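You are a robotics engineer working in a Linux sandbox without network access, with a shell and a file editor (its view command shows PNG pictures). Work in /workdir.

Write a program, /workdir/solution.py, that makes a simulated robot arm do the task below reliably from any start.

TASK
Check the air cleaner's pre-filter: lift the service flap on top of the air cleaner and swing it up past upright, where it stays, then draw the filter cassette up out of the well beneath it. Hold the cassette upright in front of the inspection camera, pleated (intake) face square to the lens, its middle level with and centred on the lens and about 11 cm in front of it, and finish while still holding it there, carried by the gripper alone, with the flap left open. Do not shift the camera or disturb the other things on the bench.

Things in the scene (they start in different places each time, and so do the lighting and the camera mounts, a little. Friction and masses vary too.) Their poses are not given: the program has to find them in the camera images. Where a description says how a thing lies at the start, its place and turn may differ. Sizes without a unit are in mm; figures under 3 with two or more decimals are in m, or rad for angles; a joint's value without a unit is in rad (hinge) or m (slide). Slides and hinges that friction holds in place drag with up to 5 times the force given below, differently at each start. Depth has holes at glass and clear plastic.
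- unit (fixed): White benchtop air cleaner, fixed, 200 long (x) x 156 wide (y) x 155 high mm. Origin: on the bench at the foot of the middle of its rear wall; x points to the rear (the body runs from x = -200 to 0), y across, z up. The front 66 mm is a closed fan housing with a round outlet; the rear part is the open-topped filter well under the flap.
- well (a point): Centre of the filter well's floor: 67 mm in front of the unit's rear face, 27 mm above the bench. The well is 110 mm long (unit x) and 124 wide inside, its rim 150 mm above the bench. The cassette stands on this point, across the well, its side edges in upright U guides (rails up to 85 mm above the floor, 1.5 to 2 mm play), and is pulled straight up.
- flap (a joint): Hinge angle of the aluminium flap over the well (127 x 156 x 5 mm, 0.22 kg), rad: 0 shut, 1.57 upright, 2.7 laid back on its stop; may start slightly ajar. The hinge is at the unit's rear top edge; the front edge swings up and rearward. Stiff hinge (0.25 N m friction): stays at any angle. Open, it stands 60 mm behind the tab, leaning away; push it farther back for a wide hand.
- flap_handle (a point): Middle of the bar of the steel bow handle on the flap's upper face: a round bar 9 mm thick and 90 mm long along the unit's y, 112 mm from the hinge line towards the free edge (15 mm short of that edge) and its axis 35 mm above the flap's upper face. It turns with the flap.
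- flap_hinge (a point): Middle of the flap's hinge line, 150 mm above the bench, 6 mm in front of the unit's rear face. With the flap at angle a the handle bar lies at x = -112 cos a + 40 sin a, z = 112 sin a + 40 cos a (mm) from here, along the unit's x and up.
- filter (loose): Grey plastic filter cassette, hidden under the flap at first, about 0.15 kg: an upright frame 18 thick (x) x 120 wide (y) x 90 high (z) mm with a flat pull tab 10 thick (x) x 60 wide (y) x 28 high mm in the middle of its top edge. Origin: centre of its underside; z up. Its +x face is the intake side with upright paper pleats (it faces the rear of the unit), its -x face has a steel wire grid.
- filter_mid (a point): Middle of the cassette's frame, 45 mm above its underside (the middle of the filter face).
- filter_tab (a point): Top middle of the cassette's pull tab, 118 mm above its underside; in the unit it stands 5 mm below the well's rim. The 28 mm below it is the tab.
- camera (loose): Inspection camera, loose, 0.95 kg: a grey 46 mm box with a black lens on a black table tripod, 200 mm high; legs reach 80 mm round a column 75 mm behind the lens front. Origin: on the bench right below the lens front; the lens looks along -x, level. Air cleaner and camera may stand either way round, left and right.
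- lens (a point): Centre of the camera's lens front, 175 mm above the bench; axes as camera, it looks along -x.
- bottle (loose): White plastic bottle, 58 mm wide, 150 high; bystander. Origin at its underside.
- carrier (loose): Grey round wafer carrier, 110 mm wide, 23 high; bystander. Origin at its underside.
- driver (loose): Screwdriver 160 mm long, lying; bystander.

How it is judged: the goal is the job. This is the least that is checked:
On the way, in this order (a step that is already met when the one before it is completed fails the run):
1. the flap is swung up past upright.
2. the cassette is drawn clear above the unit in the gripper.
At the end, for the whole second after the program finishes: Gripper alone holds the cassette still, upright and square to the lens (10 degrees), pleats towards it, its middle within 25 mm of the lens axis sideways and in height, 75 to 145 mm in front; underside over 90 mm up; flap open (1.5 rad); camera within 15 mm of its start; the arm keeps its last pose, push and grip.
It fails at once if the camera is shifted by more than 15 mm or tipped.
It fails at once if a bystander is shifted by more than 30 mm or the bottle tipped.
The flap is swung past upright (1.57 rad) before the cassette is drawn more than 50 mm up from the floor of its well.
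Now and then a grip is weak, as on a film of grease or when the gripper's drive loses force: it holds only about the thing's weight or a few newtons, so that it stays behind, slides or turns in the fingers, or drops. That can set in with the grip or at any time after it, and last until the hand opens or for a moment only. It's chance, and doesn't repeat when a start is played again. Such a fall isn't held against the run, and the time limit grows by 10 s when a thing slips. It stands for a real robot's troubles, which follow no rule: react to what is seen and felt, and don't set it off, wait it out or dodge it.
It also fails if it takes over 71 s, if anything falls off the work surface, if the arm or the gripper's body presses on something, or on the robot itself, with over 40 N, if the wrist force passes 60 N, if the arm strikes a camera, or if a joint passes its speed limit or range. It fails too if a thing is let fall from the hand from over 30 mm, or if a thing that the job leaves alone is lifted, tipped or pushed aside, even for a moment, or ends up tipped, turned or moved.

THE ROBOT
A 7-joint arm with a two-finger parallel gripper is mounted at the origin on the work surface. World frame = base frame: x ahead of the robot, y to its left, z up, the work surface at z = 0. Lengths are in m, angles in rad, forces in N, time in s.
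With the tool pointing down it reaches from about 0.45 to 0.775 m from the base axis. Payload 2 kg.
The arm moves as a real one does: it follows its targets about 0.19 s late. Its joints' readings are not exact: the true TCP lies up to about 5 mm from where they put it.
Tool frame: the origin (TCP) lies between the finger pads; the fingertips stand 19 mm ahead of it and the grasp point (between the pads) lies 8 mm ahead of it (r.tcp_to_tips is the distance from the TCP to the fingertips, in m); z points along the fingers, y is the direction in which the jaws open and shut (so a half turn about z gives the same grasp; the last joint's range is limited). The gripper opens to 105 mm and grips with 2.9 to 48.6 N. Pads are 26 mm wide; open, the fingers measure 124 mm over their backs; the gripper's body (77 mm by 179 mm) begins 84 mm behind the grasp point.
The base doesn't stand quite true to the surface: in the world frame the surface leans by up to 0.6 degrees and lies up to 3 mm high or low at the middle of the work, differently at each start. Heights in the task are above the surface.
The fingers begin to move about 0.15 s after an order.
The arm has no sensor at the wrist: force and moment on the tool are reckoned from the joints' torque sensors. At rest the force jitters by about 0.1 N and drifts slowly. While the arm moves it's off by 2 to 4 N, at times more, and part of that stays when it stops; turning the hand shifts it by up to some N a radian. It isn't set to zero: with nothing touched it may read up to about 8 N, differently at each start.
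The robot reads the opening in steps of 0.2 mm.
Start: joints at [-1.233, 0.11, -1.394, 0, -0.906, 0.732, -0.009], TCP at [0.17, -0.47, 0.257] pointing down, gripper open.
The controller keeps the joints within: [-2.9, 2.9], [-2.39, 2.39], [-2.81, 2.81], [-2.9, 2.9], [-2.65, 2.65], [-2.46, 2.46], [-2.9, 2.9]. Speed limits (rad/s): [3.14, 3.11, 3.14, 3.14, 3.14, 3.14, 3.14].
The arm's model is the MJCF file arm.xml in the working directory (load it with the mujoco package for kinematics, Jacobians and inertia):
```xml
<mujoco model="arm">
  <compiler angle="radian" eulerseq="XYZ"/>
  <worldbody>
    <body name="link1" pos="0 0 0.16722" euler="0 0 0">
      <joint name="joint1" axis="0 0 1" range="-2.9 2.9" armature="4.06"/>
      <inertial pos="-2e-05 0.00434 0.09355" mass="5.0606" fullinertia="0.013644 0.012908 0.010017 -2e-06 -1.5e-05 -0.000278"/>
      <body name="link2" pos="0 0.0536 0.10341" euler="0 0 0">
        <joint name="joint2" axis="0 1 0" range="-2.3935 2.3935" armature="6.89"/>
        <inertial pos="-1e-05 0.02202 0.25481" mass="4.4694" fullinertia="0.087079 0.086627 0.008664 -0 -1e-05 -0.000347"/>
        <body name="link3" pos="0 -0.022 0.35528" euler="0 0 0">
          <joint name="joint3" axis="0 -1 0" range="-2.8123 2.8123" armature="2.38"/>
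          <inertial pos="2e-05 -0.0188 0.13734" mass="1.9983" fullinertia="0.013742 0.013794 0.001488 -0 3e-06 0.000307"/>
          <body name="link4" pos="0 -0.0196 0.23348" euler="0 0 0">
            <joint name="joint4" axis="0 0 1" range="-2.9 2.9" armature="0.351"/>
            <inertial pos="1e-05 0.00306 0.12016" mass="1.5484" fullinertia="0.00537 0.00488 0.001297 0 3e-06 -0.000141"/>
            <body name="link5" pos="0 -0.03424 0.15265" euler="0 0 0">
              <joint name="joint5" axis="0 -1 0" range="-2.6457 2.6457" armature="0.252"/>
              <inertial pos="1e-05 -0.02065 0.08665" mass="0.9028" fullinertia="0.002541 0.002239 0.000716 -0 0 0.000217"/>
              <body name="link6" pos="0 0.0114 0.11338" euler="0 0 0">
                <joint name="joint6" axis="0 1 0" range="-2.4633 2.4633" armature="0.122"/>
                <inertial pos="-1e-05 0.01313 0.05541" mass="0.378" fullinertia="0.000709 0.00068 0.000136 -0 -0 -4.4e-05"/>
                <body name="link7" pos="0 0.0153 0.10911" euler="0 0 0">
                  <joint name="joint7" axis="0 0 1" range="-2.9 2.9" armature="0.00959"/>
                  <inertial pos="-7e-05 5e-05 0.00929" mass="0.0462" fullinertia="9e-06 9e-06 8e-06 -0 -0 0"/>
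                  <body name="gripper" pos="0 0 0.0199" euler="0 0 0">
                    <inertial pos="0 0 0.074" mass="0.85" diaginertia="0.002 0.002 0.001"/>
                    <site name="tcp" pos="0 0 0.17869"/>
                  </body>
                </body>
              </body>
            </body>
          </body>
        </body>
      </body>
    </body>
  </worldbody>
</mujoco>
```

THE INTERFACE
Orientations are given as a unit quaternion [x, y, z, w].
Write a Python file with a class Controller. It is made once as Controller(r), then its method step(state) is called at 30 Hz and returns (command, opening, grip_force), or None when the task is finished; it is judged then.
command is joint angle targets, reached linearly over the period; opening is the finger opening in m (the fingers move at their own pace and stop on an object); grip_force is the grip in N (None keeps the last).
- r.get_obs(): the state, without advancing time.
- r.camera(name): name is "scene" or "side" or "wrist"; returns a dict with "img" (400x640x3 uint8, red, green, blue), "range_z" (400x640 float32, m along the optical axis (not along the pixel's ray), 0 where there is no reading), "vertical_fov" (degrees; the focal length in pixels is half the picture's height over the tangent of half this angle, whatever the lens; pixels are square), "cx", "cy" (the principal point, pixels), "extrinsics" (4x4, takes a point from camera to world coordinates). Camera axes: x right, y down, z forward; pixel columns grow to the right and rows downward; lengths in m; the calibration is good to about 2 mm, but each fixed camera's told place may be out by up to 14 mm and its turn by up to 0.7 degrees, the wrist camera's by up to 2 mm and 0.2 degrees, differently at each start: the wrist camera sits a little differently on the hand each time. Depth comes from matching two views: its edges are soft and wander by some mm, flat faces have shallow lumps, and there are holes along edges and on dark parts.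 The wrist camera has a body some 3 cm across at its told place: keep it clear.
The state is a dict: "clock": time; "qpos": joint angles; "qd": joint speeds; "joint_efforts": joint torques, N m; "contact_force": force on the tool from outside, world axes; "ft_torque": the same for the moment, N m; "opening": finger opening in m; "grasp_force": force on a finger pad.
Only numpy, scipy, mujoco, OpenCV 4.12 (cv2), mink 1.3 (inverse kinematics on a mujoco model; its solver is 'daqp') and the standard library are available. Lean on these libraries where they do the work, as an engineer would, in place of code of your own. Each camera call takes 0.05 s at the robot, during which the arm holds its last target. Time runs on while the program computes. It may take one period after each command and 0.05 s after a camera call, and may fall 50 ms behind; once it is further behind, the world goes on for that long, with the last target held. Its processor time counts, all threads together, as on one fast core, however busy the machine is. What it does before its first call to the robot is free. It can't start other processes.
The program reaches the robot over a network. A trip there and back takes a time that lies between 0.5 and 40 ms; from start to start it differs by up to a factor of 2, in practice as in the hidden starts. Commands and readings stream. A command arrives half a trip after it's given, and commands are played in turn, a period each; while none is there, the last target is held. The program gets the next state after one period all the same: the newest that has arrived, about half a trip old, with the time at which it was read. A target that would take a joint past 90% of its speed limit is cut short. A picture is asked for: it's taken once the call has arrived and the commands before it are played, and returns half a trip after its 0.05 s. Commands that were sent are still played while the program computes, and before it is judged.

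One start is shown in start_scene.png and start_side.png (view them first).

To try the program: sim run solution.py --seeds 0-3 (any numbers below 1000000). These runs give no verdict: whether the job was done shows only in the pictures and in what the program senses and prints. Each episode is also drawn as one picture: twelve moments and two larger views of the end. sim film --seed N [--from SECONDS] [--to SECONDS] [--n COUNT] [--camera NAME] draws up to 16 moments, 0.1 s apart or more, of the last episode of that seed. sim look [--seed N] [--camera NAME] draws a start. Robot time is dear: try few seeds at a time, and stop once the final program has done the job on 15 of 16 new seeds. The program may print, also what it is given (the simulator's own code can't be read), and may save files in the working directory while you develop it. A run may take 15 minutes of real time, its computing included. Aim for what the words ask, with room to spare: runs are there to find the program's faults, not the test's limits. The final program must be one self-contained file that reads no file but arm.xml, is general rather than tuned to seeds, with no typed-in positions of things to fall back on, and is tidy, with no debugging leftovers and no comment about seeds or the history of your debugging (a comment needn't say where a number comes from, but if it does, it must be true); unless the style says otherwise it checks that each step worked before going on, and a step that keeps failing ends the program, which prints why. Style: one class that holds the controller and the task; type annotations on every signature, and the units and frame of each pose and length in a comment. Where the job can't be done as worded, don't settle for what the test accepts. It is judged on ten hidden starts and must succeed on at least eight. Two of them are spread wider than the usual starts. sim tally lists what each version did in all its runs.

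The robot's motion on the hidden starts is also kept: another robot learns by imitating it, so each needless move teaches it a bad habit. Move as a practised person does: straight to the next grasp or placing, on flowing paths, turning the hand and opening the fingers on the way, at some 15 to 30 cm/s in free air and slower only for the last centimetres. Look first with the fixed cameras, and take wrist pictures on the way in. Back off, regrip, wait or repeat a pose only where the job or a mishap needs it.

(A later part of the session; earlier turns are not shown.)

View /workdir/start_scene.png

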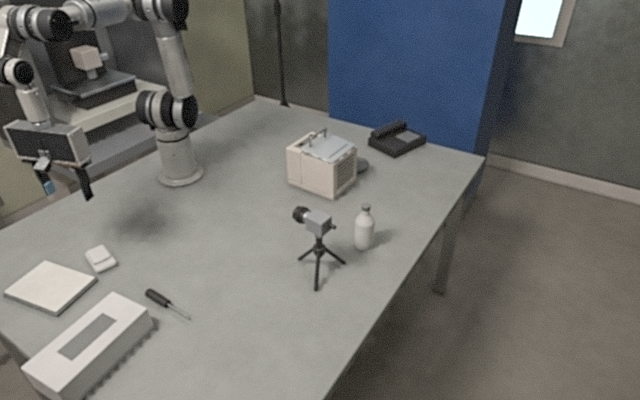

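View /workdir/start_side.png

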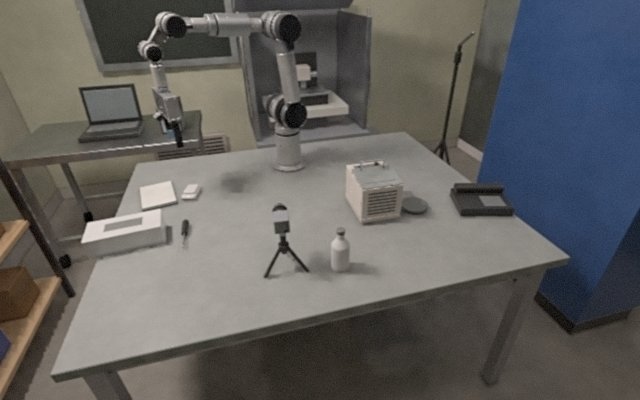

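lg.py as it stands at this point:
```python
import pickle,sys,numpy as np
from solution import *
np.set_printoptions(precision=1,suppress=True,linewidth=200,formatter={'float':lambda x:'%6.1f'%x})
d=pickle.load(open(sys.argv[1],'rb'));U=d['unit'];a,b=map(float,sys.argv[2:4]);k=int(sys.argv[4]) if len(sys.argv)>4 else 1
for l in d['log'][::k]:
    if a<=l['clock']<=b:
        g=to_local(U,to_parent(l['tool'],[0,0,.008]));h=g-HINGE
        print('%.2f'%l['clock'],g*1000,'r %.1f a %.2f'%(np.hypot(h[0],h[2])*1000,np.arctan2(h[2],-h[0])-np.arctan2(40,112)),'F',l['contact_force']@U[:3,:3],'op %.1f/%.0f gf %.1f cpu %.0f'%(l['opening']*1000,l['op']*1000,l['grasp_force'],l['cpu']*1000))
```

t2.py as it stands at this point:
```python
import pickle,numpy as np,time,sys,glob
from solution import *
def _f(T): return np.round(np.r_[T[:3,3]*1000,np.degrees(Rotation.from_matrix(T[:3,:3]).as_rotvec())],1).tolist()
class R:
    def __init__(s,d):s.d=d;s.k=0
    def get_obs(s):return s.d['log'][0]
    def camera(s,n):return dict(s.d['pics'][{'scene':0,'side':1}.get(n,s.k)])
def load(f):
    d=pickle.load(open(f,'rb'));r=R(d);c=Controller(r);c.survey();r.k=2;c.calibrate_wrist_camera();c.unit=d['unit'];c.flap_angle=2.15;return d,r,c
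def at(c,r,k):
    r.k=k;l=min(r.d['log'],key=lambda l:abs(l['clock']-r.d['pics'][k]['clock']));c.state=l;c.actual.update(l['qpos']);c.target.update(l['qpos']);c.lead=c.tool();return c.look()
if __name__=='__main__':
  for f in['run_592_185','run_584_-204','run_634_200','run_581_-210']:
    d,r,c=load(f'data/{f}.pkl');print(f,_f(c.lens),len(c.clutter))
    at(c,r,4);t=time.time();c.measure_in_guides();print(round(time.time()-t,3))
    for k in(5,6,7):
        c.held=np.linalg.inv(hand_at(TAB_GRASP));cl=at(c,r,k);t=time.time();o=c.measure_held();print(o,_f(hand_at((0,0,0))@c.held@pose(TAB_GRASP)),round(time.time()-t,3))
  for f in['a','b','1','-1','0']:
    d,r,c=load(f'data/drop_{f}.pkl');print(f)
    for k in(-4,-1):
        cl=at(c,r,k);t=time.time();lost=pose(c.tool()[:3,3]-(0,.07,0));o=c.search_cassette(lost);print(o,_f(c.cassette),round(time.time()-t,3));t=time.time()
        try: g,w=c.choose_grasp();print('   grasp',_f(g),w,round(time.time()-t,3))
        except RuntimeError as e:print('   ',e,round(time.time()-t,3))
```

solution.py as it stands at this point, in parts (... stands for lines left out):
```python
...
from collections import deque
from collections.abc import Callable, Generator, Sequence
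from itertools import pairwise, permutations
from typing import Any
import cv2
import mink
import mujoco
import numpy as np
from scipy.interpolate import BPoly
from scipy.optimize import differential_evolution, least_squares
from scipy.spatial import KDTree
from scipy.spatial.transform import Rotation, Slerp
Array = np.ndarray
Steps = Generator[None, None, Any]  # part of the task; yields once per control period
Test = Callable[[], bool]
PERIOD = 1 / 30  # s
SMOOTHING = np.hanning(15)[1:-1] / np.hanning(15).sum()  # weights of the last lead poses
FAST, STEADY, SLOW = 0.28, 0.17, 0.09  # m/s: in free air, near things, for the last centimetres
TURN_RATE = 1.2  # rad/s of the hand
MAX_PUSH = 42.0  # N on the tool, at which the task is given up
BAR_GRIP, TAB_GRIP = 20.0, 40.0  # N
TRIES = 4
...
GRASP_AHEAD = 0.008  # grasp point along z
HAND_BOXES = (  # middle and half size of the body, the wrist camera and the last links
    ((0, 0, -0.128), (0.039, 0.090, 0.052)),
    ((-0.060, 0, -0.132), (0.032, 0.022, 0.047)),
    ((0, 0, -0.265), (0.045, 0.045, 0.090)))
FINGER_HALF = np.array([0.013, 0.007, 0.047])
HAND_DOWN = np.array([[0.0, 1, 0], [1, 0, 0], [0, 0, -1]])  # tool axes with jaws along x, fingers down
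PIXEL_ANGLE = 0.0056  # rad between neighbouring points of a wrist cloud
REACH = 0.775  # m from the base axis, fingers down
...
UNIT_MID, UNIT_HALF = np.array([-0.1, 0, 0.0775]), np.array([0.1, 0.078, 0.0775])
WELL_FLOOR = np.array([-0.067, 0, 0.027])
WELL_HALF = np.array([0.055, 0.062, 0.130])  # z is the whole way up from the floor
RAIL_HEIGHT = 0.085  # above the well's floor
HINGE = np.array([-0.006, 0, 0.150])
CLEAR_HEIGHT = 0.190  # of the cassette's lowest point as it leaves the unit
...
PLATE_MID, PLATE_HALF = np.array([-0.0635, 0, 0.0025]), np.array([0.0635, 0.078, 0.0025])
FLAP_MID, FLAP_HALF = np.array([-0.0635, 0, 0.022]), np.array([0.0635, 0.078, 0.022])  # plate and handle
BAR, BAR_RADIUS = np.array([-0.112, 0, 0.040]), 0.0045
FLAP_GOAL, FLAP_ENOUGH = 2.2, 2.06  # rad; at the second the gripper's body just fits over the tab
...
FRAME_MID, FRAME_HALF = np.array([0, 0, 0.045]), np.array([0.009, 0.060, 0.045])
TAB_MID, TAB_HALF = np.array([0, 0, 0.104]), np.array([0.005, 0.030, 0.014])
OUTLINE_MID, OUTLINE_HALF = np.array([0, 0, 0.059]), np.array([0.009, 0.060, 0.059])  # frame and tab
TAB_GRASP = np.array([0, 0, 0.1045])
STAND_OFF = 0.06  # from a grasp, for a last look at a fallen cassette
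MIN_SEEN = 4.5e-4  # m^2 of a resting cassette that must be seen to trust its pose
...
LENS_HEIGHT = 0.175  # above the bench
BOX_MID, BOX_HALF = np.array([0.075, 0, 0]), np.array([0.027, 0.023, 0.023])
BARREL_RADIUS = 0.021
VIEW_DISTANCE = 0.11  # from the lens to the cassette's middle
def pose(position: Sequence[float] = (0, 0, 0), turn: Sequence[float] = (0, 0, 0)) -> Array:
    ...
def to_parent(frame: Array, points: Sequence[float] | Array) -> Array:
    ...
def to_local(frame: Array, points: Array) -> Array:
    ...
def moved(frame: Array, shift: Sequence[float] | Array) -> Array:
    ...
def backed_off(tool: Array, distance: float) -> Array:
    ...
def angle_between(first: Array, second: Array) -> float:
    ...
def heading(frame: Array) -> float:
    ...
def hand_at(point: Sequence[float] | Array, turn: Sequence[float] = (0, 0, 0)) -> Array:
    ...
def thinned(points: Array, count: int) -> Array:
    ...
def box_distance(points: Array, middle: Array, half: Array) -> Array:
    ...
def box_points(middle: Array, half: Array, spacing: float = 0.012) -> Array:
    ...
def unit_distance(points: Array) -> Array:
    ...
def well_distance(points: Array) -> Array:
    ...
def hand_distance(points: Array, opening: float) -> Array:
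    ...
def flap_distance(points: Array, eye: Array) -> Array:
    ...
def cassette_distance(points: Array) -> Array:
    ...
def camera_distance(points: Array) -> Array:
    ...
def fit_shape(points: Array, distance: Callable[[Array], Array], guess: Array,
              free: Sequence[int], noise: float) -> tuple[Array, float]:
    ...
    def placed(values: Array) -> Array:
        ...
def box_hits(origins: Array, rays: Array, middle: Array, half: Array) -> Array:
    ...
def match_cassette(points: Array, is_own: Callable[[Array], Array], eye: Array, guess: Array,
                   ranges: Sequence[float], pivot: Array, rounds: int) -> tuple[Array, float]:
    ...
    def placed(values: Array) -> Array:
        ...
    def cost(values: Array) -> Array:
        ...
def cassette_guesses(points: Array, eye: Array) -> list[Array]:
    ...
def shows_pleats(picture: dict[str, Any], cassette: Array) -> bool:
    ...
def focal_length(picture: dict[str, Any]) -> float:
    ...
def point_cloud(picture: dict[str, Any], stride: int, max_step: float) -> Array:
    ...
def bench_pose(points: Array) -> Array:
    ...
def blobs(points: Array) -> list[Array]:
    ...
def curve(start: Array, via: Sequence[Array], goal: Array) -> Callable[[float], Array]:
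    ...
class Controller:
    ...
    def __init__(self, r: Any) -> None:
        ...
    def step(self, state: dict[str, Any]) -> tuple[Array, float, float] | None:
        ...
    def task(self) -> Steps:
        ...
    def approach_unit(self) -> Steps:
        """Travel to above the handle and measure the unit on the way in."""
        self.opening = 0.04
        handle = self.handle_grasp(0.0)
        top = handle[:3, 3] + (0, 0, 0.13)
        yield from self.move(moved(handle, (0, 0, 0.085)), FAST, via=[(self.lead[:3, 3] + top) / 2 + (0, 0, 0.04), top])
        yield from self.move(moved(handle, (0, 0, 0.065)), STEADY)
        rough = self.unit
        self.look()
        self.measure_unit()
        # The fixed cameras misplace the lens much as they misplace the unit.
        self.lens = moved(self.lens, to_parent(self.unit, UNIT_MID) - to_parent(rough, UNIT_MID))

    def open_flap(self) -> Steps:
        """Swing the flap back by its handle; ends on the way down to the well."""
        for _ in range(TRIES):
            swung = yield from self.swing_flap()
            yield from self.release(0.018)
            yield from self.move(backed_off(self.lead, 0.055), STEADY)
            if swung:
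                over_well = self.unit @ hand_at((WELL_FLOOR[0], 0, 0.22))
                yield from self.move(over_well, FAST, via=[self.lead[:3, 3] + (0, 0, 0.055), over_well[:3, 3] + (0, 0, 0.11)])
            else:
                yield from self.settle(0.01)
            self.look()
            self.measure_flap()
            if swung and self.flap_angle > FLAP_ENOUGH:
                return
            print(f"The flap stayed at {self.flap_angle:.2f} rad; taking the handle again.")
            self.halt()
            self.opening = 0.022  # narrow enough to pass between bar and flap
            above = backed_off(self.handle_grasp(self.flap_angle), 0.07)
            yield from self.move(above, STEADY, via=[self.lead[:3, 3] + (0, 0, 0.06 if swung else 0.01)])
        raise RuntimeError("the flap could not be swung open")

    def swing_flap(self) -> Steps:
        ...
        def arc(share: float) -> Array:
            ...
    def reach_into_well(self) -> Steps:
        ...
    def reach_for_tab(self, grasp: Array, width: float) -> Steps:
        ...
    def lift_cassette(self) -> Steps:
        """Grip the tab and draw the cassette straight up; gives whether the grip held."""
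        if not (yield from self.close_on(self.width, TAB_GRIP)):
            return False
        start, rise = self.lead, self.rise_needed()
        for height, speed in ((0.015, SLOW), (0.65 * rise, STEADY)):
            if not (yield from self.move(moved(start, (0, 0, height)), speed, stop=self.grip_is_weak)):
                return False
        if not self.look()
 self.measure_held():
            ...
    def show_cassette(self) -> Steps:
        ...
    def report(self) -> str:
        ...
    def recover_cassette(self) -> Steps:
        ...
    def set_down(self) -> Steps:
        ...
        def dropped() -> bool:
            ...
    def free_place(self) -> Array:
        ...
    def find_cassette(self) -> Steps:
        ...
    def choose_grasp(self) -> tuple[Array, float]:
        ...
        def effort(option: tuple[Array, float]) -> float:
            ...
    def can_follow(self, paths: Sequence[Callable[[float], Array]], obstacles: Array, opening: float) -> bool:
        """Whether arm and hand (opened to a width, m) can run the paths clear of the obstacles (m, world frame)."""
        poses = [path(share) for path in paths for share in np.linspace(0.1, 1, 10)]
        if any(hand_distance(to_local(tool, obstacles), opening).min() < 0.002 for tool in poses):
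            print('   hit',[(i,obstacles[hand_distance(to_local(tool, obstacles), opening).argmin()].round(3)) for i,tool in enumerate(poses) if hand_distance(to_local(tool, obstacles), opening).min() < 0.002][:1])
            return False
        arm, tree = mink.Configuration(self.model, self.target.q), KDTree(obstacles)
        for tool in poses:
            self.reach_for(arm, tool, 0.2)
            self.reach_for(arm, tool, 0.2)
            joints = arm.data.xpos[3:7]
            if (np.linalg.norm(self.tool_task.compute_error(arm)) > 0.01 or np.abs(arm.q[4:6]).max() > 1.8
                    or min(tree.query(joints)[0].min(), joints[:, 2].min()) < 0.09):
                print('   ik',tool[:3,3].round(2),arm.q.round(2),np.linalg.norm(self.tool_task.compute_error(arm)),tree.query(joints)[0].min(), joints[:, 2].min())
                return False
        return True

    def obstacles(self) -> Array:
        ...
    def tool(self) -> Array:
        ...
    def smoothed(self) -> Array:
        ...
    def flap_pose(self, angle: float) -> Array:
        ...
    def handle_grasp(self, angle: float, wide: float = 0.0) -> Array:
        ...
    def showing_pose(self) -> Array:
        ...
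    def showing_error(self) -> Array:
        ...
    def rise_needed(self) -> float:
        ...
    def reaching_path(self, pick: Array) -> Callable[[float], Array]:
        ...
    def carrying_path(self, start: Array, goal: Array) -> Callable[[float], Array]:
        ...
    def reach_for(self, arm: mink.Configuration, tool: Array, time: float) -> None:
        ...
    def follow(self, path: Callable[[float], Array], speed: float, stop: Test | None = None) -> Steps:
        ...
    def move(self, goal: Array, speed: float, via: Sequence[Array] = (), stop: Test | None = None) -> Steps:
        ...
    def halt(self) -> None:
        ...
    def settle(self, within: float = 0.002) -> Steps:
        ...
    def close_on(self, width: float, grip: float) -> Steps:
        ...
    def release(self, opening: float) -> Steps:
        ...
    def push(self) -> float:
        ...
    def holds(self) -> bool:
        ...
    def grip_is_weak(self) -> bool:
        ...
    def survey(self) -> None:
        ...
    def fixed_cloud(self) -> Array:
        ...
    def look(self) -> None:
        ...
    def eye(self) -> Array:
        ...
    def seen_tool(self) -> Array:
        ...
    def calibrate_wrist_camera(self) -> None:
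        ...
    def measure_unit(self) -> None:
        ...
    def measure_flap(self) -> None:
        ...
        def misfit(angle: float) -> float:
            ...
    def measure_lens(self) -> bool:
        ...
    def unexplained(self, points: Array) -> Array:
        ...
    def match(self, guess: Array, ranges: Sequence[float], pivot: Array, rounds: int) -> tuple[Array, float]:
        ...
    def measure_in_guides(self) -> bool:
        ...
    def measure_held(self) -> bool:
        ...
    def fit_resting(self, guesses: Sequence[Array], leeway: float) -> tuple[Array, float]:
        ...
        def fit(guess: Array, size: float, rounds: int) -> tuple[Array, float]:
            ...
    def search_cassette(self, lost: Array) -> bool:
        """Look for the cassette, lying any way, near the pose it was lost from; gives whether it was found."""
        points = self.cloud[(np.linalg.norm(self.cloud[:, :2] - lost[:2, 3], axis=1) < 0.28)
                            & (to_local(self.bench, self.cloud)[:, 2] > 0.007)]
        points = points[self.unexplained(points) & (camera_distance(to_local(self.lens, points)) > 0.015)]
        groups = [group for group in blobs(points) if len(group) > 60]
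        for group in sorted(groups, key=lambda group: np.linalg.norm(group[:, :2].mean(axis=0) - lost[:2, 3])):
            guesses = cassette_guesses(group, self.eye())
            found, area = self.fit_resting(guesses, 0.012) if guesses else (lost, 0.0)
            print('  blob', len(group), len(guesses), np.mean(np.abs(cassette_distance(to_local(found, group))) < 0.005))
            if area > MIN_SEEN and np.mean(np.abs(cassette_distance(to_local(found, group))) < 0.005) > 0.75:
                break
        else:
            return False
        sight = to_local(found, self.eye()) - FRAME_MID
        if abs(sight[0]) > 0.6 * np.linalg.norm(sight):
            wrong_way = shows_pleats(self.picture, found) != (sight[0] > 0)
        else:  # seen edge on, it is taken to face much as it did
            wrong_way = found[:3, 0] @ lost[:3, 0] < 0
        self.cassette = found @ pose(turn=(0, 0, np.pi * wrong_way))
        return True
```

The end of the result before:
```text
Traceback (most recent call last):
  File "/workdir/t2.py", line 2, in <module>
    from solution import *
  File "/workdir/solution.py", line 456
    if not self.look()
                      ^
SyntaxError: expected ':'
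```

```bash
cd /workdir; python - <<'E'
s=open('solution.py').read()
s=s.replace('''        if not self.look()
 self.measure_held():''','''        self.look()
        if not self.measure_held():''')
open('solution.py','w').write(s)
E
OMP_NUM_THREADS=1 python t2.py
```

```text
run_592_185 [634.6, -157.0, 175.0, 0.0, 0.0, -12.2] 1000
guides 1400 [-0.6  0.   0.3]
0.013
held 563 0.9 0.4
True [0.0, 0.0, 0.0, 0.0, 0.0, 0.0] 0.019
held 582 3.5 0.0
True [-0.0, -0.9, -3.4, 0.0, 0.0, 0.0] 0.019
held 564 3.8 0.2
True [0.0, -1.1, -3.7, -0.2, -0.0, -0.0] 0.02
run_584_-204 [639.9, 145.2, 175.0, 0.0, 0.0, -9.7] 926
guides 1221 [-0.2 -0.  -1.1]
0.013
held 563 0.9 0.9
True [0.0, 0.0, 0.0, 0.0, 0.0, 0.0] 0.019
held 541 0.3 0.2
True [0.0, 0.0, 0.0, 0.0, 0.0, 0.0] 0.019
held 549 0.3 0.2
True [0.0, 0.0, 0.0, 0.0, 0.0, 0.0] 0.019
run_634_200 [545.5, -207.0, 175.0, 0.0, 0.0, -13.9] 824
guides 1226 [-1.2  0.   0.4]
0.012
held 512 0.4 0.8
True [0.0, 0.0, 0.0, 0.0, 0.0, 0.0] 0.018
held 520 0.5 1.8
True [0.0, 0.0, 0.0, 0.0, 0.0, 0.0] 0.02
held 524 1.1 0.2
True [0.0, 0.0, 0.0, 0.0, 0.0, 0.0] 0.02
run_581_-210 [625.5, 198.9, 175.0, 0.0, 0.0, -13.8] 867
guides 1121 [-1.4 -0.   0. ]
0.013
held 497 0.7 1.1
True [0.0, 0.0, 0.0, 0.0, 0.0, 0.0] 0.018
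held 479 0.5 0.5
True [0.0, 0.0, 0.0, 0.0, 0.0, 0.0] 0.019
held 488 1.2 1.9
True [0.0, 0.0, 0.0, 0.0, 0.0, 0.0] 0.019
a
refine 1081 [1080, 508]
  blob 216 8 1.0
True [502.3, -39.8, 0.5, 0.6, 2.1, 0.1] 0.27
   grasp [0.0, 0.0, 112.5, 127.3, 127.3, 0.0] 0.01 0.119
refine 1355 [1355, 565]
  blob 427 8 1.0
True [502.9, -39.7, 0.4, 0.5, 0.1, -0.6] 0.265
   grasp [0.0, 0.0, 112.5, 127.3, 127.3, 0.0] 0.01 0.114
b
refine 894 [894, 481]
  blob 169 8 1.0
True [504.8, 29.0, -0.8, 0.4, -0.7, 5.6] 0.247
   grasp [0.0, 0.0, 112.5, 127.3, 127.3, 0.0] 0.01 0.115
refine 871 [871, 647]
  blob 271 8 1.0
True [504.5, 29.2, -0.9, 0.4, -0.1, 6.4] 0.261
   grasp [0.0, 0.0, 112.5, 127.3, 127.3, 0.0] 0.01 0.115
1
refine 11841 [11881, 10539]
  blob 1653 4 0.8445251058681186
True [467.1, -21.0, 8.5, -12.6, 89.6, 13.9] 0.215
   hit [(8, array([0.668, 0.101, 0.2  ]))]
   hit [(8, array([0.69 , 0.099, 0.2  ]))]
   hit [(8, array([0.635, 0.123, 0.2  ]))]
   hit [(8, array([0.657, 0.112, 0.2  ]))]
    the cassette lies where the hand cannot take its tab 0.633
refine 12165 [12176, 10678]
  blob 2412 4 0.8698175787728026
True [467.9, -22.3, 8.3, -12.6, 89.4, 13.5] 0.2
   hit [(8, array([0.668, 0.101, 0.2  ]))]
   hit [(7, array([0.702, 0.098, 0.2  ]))]
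   hit [(8, array([0.634, 0.103, 0.2  ]))]
   hit [(8, array([0.656, 0.102, 0.2  ]))]
    the cassette lies where the hand cannot take its tab 0.619
-1
refine 12194 [12246, 10925]
  blob 1717 4 0.8235294117647058
True [464.5, -5.2, 8.7, 9.3, -88.1, 9.6] 0.19
   ik [ 0.35 -0.03  0.03] [-1.01 -0.58 -2.76  0.94 -0.96 -0.04  1.33] 0.010582833728957538 0.2884049788335219 0.24877462849245832
   ik [ 0.31 -0.04  0.07] [-1.21 -0.99 -2.76  0.76 -1.11  0.21 -1.6 ] 0.015781210341162626 0.3280338658632547 0.29055824987527196
   ik [0.37 0.   0.21] [-0.11 -0.49 -2.07  0.1  -0.6   0.79  2.85] 0.018654629271495714 0.38856285695247295 0.5113170014167571
   ik [0.51 0.14 0.24] [ 0.12  1.03 -0.51  0.32 -0.66  1.95  0.38] 0.0016558217658255332 0.20567790106014355 0.39211881931421605
    the cassette lies where the hand cannot take its tab 0.453
refine 12546 [12429, 11425]
  blob 2487 4 0.87535182951347
True [467.2, -6.7, 8.3, 9.6, -88.2, 9.0] 0.196
   ik [ 0.35 -0.03  0.03] [-1.   -0.57 -2.76  0.95 -0.92 -0.01  1.34] 0.010070003476716185 0.28511047684108043 0.24725175795627233
   ik [ 0.31 -0.04  0.07] [-1.21 -0.96 -2.76  0.77 -1.08  0.23 -1.61] 0.014737387720048041 0.324876328477886 0.28845769467596194
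   ik [0.37 0.   0.21] [-0.12 -0.48 -2.07  0.11 -0.59  0.79  2.85] 0.015144522656110408 0.3869638349569288 0.5106081420163212
   ik [0.51 0.14 0.24] [ 0.12  1.03 -0.51  0.32 -0.66  1.95  0.38] 0.0016538284158327836 0.20568007708243888 0.39212156298517853
    the cassette lies where the hand cannot take its tab 0.443
0
refine 1027 [842, 788]
  blob 263 8 0.7376425855513308
refine -1951 [-2113, -2745]
  blob 636 4 0.7122641509433962
refine 203 [-10, -98]
  blob 138 8 0.7028985507246377
False [0.0, 0.0, 0.0, 0.0, 0.0, 0.0] 0.645
   ik [0.05 0.02 0.27] [ 0.06 -1.2  -2.07  0.02 -1.41  0.85  1.65] 0.01205004303820113 0.5600871031091266 0.40052151725156393
   grasp [0.0, 0.0, 112.5, 127.3, -127.3, 0.0] 0.01 0.22
refine 1045 [826, 814]
  blob 271 8 0.7601476014760148
True [506.9, -137.7, 69.8, -97.6, -3.4, 6.5] 0.271
   grasp [0.0, -5.7, 115.2, -100.8, -100.8, -41.8] 0.01 0.118
```

```bash
cd /workdir; sed -i 's/max() > 1.8$/max() > 2.05/; s/< 0.005) > 0.75:/< 0.005) > 0.6:/' solution.py; cat > t3.py <<'E'
from t2 import *
import io,contextlib
rng=np.random.default_rng(0)
for kind,rot,z in(('pleats up',(0,-np.pi/2,0),.009),('pleats down',(0,np.pi/2,0),.009),('side+',(np.pi/2,0,0),.06),('side-',(-np.pi/2,0,0),.06),('stand',(0,0,0),0)):
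  for f in['run_592_185','run_581_-210']:
    d,r,c=load(f'data/{f}.pkl');c.lens=d['lens'];at(c,r,6);g=to_parent(c.lens,[-.11,0,0]);u=to_parent(c.unit,WELL_FLOOR);out=[]
    for sh in(.6,1):
      for yaw in(0,.5,-.5,1.3,-1.3):
        p=u+(g-u)*sh;c.cassette=pose((*p[:2],z+c.unit[2,3]),(0,0,yaw))@pose(turn=rot)
        if 'side' in kind:c.cassette=c.cassette@pose((0,0,-.045))
        with contextlib.redirect_stdout(io.StringIO()):
            try: gr,w=c.choose_grasp();out.append('%3d'%round(np.degrees(np.arccos(-gr[2,2]))))
            except RuntimeError:out.append('  -')
    print(kind,f,*out)
E
OMP_NUM_THREADS=1 python t3.py
```

```text
pleats up run_592_185  45  45   -  45   -   -  45   -  45   -
pleats up run_581_-210  60   -  45   -  45  60  60  45  60  45
pleats down run_592_185   -   -   -   -   -   -   -   -   -  45
pleats down run_581_-210  60   -  60   -   -   -   -   -  60  60
side+ run_592_185  45   -  45  45  60  45   -  45   -  45
side+ run_581_-210   -   -   -  45  60  45   -  45   -  60
side- run_592_185   -   -   -  60   -  60  45  60  45   -
side- run_581_-210  45  45   -  60   -  45  45  60  45   -
stand run_592_185   0   0   0   0   0   0   0   0   0   0
stand run_581_-210   0   0   0   0   0   0   0   0   0   0
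```

```bash
cd /workdir; sed -e 's/with contextlib.redirect_stdout(io.StringIO()):/b=io.StringIO()\n        with contextlib.redirect_stdout(b):/' -e 's/^    print(kind,f,\*out)/        if out[-1]=="  -" and abs(yaw)<1 and yaw>=0:print(kind,f,sh,yaw,p.round(2),"\\n"+b.getvalue(),end="")/' t3.py > t4.py; OMP_NUM_THREADS=1 python t4.py | cut -c1-150
```

```text
pleats up run_592_185 1 0 [ 0.51 -0.13  0.17] 
   ik [ 0.37 -0.13  0.05] [-0.91 -0.58 -2.74  1.01 -0.39  0.32  1.53] 0.01001724406772498 0.38413812006472153 0.2579876096221128
   ik [ 0.36 -0.13  0.06] [-0.98 -0.73 -2.76  0.89 -0.44  0.4  -1.5 ] 0.011889271739222067 0.3998319553797187 0.2754128902991597
   ik [ 0.43 -0.13  0.22] [-0.36 -0.11 -1.75  0.07 -0.63  0.83  2.85] 0.010841597867574647 0.3891607386569666 0.5225249433416268
   ik [ 0.53 -0.13  0.24] [-0.27  1.21 -0.23  0.03 -0.69  2.07  0.03] 0.00035657287815727643 0.2088658158079916 0.39040127724510465
pleats up run_581_-210 0.6 0.5 [0.52 0.06 0.11] 
   hit [(9, array([ 0.395, -0.107,  0.14 ]))]
   hit [(9, array([ 0.395, -0.107,  0.14 ]))]
   hit [(9, array([ 0.395, -0.107,  0.14 ]))]
   hit [(9, array([ 0.395, -0.107,  0.14 ]))]
pleats down run_592_185 0.6 0 [0.52 0.   0.11] 
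   hit [(9, array([0.78 , 0.012, 0.144]))]
   hit [(9, array([0.78 , 0.012, 0.144]))]
   hit [(8, array([0.672, 0.082, 0.228]))]
   hit [(9, array([0.78 , 0.012, 0.132]))]
pleats down run_592_185 0.6 0.5 [0.52 0.   0.11] 
   hit [(6, array([0.629, 0.116, 0.233]))]
   hit [(5, array([0.668, 0.106, 0.234]))]
   hit [(6, array([0.611, 0.098, 0.214]))]
   hit [(5, array([0.651, 0.11 , 0.247]))]
pleats down run_592_185 1 0 [ 0.51 -0.13  0.17] 
   hit [(6, array([ 0.685, -0.173,  0.194]))]
   hit [(7, array([ 0.649, -0.174,  0.174]))]
   hit [(7, array([ 0.66 , -0.177,  0.184]))]
   hit [(7, array([ 0.639, -0.17 ,  0.194]))]
pleats down run_592_185 1 0.5 [ 0.51 -0.13  0.17] 
   hit [(9, array([0.792, 0.012, 0.156]))]
   hit [(9, array([0.78 , 0.012, 0.144]))]
   hit [(17, array([ 0.636, -0.116,  0.014]))]
   hit [(17, array([ 0.636, -0.116,  0.014]))]
pleats down run_581_-210 0.6 0.5 [0.52 0.06 0.11] 
   hit [(7, array([0.631, 0.177, 0.176]))]
   hit [(7, array([0.631, 0.177, 0.196]))]
   hit [(6, array([0.655, 0.181, 0.196]))]
   hit [(6, array([0.642, 0.174, 0.196]))]
pleats down run_581_-210 1 0 [0.52 0.23 0.17] 
   hit [(6, array([0.694, 0.191, 0.196]))]
   hit [(7, array([0.68 , 0.184, 0.196]))]
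   hit [(6, array([0.683, 0.194, 0.196]))]
   hit [(7, array([0.647, 0.193, 0.196]))]
pleats down run_581_-210 1 0.5 [0.52 0.23 0.17] 
   hit [(16, array([0.644, 0.248, 0.016]))]
   hit [(16, array([0.644, 0.248, 0.016]))]
   hit [(16, array([0.644, 0.248, 0.016]))]
   hit [(16, array([0.644, 0.248, 0.016]))]
side+ run_592_185 0.6 0.5 [0.52 0.   0.11] 
   hit [(8, array([ 0.622, -0.186,  0.194]))]
   hit [(9, array([ 0.622, -0.186,  0.194]))]
   hit [(8, array([ 0.617, -0.164,  0.194]))]
   hit [(9, array([ 0.625, -0.135,  0.194]))]
side+ run_592_185 1 0.5 [ 0.51 -0.13  0.17] 
   hit [(14, array([ 0.644, -0.193,  0.164]))]
   hit [(9, array([ 0.644, -0.193,  0.194]))]
   hit [(14, array([ 0.644, -0.193,  0.164]))]
   hit [(9, array([ 0.644, -0.193,  0.194]))]
side+ run_581_-210 0.6 0 [0.52 0.06 0.11] 
   hit [(9, array([ 0.51 , -0.134,  0.151]))]
   hit [(10, array([ 0.533, -0.138,  0.151]))]
   hit [(9, array([ 0.51 , -0.134,  0.151]))]
   ik [ 0.52 -0.01  0.27] [-0.25  0.27 -1.34  0.26 -0.36  1.44  2.85] 0.17209964068676137 0.3057807793496514 0.544007706246468
side+ run_581_-210 0.6 0.5 [0.52 0.06 0.11] 
   hit [(7, array([ 0.636, -0.153,  0.222]))]
   hit [(8, array([ 0.644, -0.143,  0.232]))]
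   hit [(8, array([ 0.656, -0.146,  0.251]))]
   hit [(11, array([ 0.523, -0.125,  0.151]))]
side+ run_581_-210 1 0.5 [0.52 0.23 0.17] 
   hit [(15, array([0.653, 0.171, 0.156]))]
   hit [(9, array([0.653, 0.171, 0.196]))]
   hit [(15, array([0.653, 0.171, 0.156]))]
   hit [(9, array([0.653, 0.171, 0.196]))]
side- run_592_185 0.6 0 [0.52 0.   0.11] 
   hit [(8, array([0.54 , 0.117, 0.152]))]
   hit [(9, array([0.54 , 0.117, 0.152]))]
   hit [(8, array([0.54 , 0.117, 0.152]))]
   hit [(8, array([0.54 , 0.117, 0.152]))]
side- run_592_185 0.6 0.5 [0.52 0.   0.11] 
   hit [(9, array([0.392, 0.155, 0.154]))]
   hit [(9, array([0.483, 0.132, 0.153]))]
   hit [(9, array([0.406, 0.209, 0.154]))]
   hit [(9, array([0.414, 0.196, 0.154]))]
```

```bash
cd /workdir; python lg.py data/run_592_185.pkl 9.0 11.4 1 | awk '{print $1,$2,$3,$4,$5, $(NF-9),$(NF-8),$(NF-7),$(NF-4),$(NF-2)}' | paste - - ; sed -n '/^class Controller/,/# ---- Poses and paths/p' solution.py | grep -n "def \|print" | head -40
```

```text
9.03 [ -65.8 0.8 131.5] [ 0.6 -4.4 9.8/0 35.0	9.06 [ -65.8 0.8 131.5] [ 0.4 -4.7 9.8/0 35.0
9.09 [ -65.7 0.8 131.5] [ -0.5 -3.9 9.8/0 35.0	9.12 [ -65.7 0.8 131.5] [ -0.6 -4.3 9.8/0 35.0
9.16 [ -65.6 0.8 131.5] [ -0.5 -4.7 9.8/0 35.0	9.19 [ -65.6 0.8 131.5] [ -0.3 -4.4 9.8/0 35.0
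9.22 [ -65.7 0.8 131.5] [ 0.1 -4.0 9.8/0 35.0	9.26 [ -65.7 0.8 131.5] [ 0.7 -3.0 9.8/0 35.0
9.29 [ -65.7 0.8 131.5] [ 1.5 -2.1 9.8/0 35.0	9.32 [ -66.1 0.5 131.7] [ 1.9 -2.6 9.8/0 35.0
9.36 [ -67.1 -0.1 132.2] [ 1.1 -2.2 9.8/0 35.0	9.39 [ -67.4 -0.5 133.2] [ 3.9 -2.2 9.8/0 35.0
9.43 [ -67.6 -0.8 134.8] [ 4.8 -1.4 9.8/0 35.1	9.46 [ -67.7 -0.9 137.4] [ 5.2 -1.4 9.8/0 35.1
9.49 [ -67.7 -0.8 141.3] [ 3.9 -2.1 9.8/0 35.1	9.53 [ -67.5 -0.6 146.2] [ 2.8 -3.5 9.8/0 35.0
9.56 [ -67.5 -0.5 151.8] [ 1.5 -3.7 9.8/0 35.0	9.59 [ -67.5 -0.4 157.9] [ 1.3 -2.4 9.8/0 35.0
9.62 [ -67.5 -0.3 164.3] [ 0.7 -1.8 9.8/0 35.0	9.66 [ -67.5 -0.2 170.9] [ 1.7 -2.3 9.8/0 35.0
9.69 [ -67.5 -0.1 177.6] [ 0.9 -2.0 9.8/0 35.0	9.72 [ -67.5 0.0 184.3] [ 1.2 -1.7 9.8/0 35.0
9.76 [ -67.5 0.1 190.9] [ 0.1 -1.5 9.8/0 35.0	9.79 [ -67.6 0.1 197.5] [ -0.2 -1.6 9.8/0 35.0
9.82 [ -67.6 0.2 204.0] [ -0.3 -1.7 9.8/0 35.0	9.86 [ -67.7 0.3 210.5] [ 0.6 -1.5 9.8/0 35.0
9.89 [ -67.7 0.3 217.0] [ 0.1 -2.5 9.8/0 35.0	9.97 [ -68.0 0.4 233.1] [ 0.5 -3.3 9.8/0 35.0
10.01 [ -67.8 0.6 238.7] [ 0.0 -2.5 9.8/0 35.0	10.04 [ -67.7 0.7 243.7] [ -0.1 -1.8 9.8/0 35.0
10.07 [ -68.0 0.6 248.6] [ 0.2 -1.8 9.8/0 35.0	10.11 [ -68.3 0.4 253.6] [ 0.5 -2.5 9.8/0 35.0
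10.14 [ -68.6 0.3 258.8] [ 0.7 -2.3 9.8/0 35.0	10.18 [ -68.9 0.1 264.2] [ 0.4 -2.2 9.8/0 35.0
10.21 [ -69.0 -0.2 269.6] [ 0.1 -1.2 9.8/0 35.0	10.24 [ -68.7 -1.6 275.0] [ -0.2 -1.8 9.8/0 35.0
10.28 [ -67.7 -4.3 280.0] [ -0.3 -0.6 9.8/0 35.0	10.31 [ -66.4 -8.3 284.6] [ 1.0 -1.1 9.8/0 35.0
10.34 [ -64.8 -13.3 288.6] [ -0.2 -0.1 9.8/0 35.0	10.38 [ -63.1 -19.2 292.0] [ -0.6 -1.7 9.8/0 35.0
10.41 [ -60.9 -25.7 295.5] [ -0.6 -1.6 9.8/0 35.0	10.44 [ -58.2 -32.7 298.9] [ 1.1 -1.2 9.8/0 35.0
10.47 [ -55.5 -40.4 301.7] [ -0.7 -1.7 9.8/0 35.0	10.51 [ -53.2 -48.8 303.6] [ -0.6 -1.6 9.8/0 35.0
10.54 [ -51.3 -57.6 304.8] [ -0.2 -1.9 9.8/0 35.0	10.57 [ -49.5 -66.6 305.5] [ -0.3 -2.2 9.8/0 35.0
10.61 [ -47.6 -75.8 305.9] [ -0.3 -2.4 9.8/0 35.0	10.64 [ -45.4 -84.8 306.1] [ 1.0 -1.3 9.8/0 26.4
10.68 [ -43.0 -93.8 306.2] [ 0.6 0.7 10.0/0 16.0	10.71 [ -40.6 -102.9 306.2] [ 1.7 0.3 10.0/0 14.2
10.74 [ -38.3 -112.0 306.2] [ 1.1 -1.3 10.0/0 13.8	10.78 [ -35.9 -121.1 306.1] [ 0.6 -1.6 9.8/0 35.0
10.81 [ -33.6 -130.2 305.8] [ 0.9 -1.7 9.8/0 35.0	10.84 [ -31.3 -139.3 305.6] [ -0.1 -3.3 9.8/0 35.0
10.88 [ -28.9 -148.4 305.2] [ -0.7 -2.2 9.8/0 35.0	10.91 [ -26.6 -157.6 304.8] [ 0.8 -2.6 9.8/0 35.0
10.94 [ -24.4 -166.7 304.4] [ 0.9 -2.7 9.8/0 35.0	10.97 [ -22.2 -175.9 303.8] [ 0.8 -2.4 9.8/0 35.0
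11.01 [ -20.2 -185.1 303.2] [ 1.0 -3.3 9.8/0 35.0	11.04 [ -18.2 -194.2 302.5] [ 0.5 -2.5 9.8/0 35.0
11.07 [ -16.2 -203.4 301.8] [ 1.0 -1.2 9.8/0 35.0	11.11 [ -14.4 -212.6 301.4] [ 0.5 -1.2 9.8/0 35.0
11.14 [ -12.7 -221.7 301.1] [ -0.7 -0.9 9.8/0 35.0	11.18 [ -10.7 -230.8 301.1] [ 0.4 -0.9 9.8/0 35.0
11.21 [ -8.4 -239.8 300.9] [ -0.3 -2.0 9.8/0 35.0	11.24 [ -6.0 -248.8 300.2] [ -0.9 -1.4 9.8/0 35.0
11.28 [ -3.7 -257.7 299.1] [ -0.5 -0.4 9.8/0 35.0	11.31 [ -1.3 -266.4 297.6] [ -0.2 -2.2 9.8/0 35.0
11.39 [ 4.1 -286.5 292.8] [ -0.4 -3.3 9.8/0 35.0	
4:    def __init__(self, r: Any) -> None:
36:    def step(self, state: dict[str, Any]) -> tuple[Array, float, float] | None:
47:            print(f"Gave up at {state['clock']:.1f} s: {failure}.")
55:    def task(self) -> Steps:
64:                print(f"Done at {self.state['clock']:.1f} s: {self.report()}.")
66:            print(f"Lost a firm hold of the cassette at {self.state['clock']:.1f} s; taking it again.")
70:    def approach_unit(self) -> Steps:
83:    def open_flap(self) -> Steps:
98:            print(f"The flap stayed at {self.flap_angle:.2f} rad; taking the handle again.")
105:    def swing_flap(self) -> Steps:
114:        def arc(share: float) -> Array:
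120:    def reach_into_well(self) -> Steps:
128:    def reach_for_tab(self, grasp: Array, width: float) -> Steps:
134:    def lift_cassette(self) -> Steps:
147:    def show_cassette(self) -> Steps:
169:    def report(self) -> str:
177:    def recover_cassette(self) -> Steps:
195:    def set_down(self) -> Steps:
197:        def dropped() -> bool:
219:    def free_place(self) -> Array:
230:    def find_cassette(self) -> Steps:
246:    def choose_grasp(self) -> tuple[Array, float]:
260:        def effort(option: tuple[Array, float]) -> float:
276:    def can_follow(self, paths: Sequence[Callable[[float], Array]], obstacles: Array, opening: float) -> bool:
280:            print('   hit',[(i,obstacles[hand_distance(to_local(tool, obstacles), opening).argmin()].round(3)) for i,tool in enumerate(poses) if hand_distance(to_local(tool, obstacles), opening).min() < 0.002][:1])
289:                print('   ik',tool[:3,3].round(2),arm.q.round(2),np.linalg.norm(self.tool_task.compute_error(arm)),tree.query(joints)[0].min(), joints[:, 2].min())
293:    def obstacles(self) -> Array:
```

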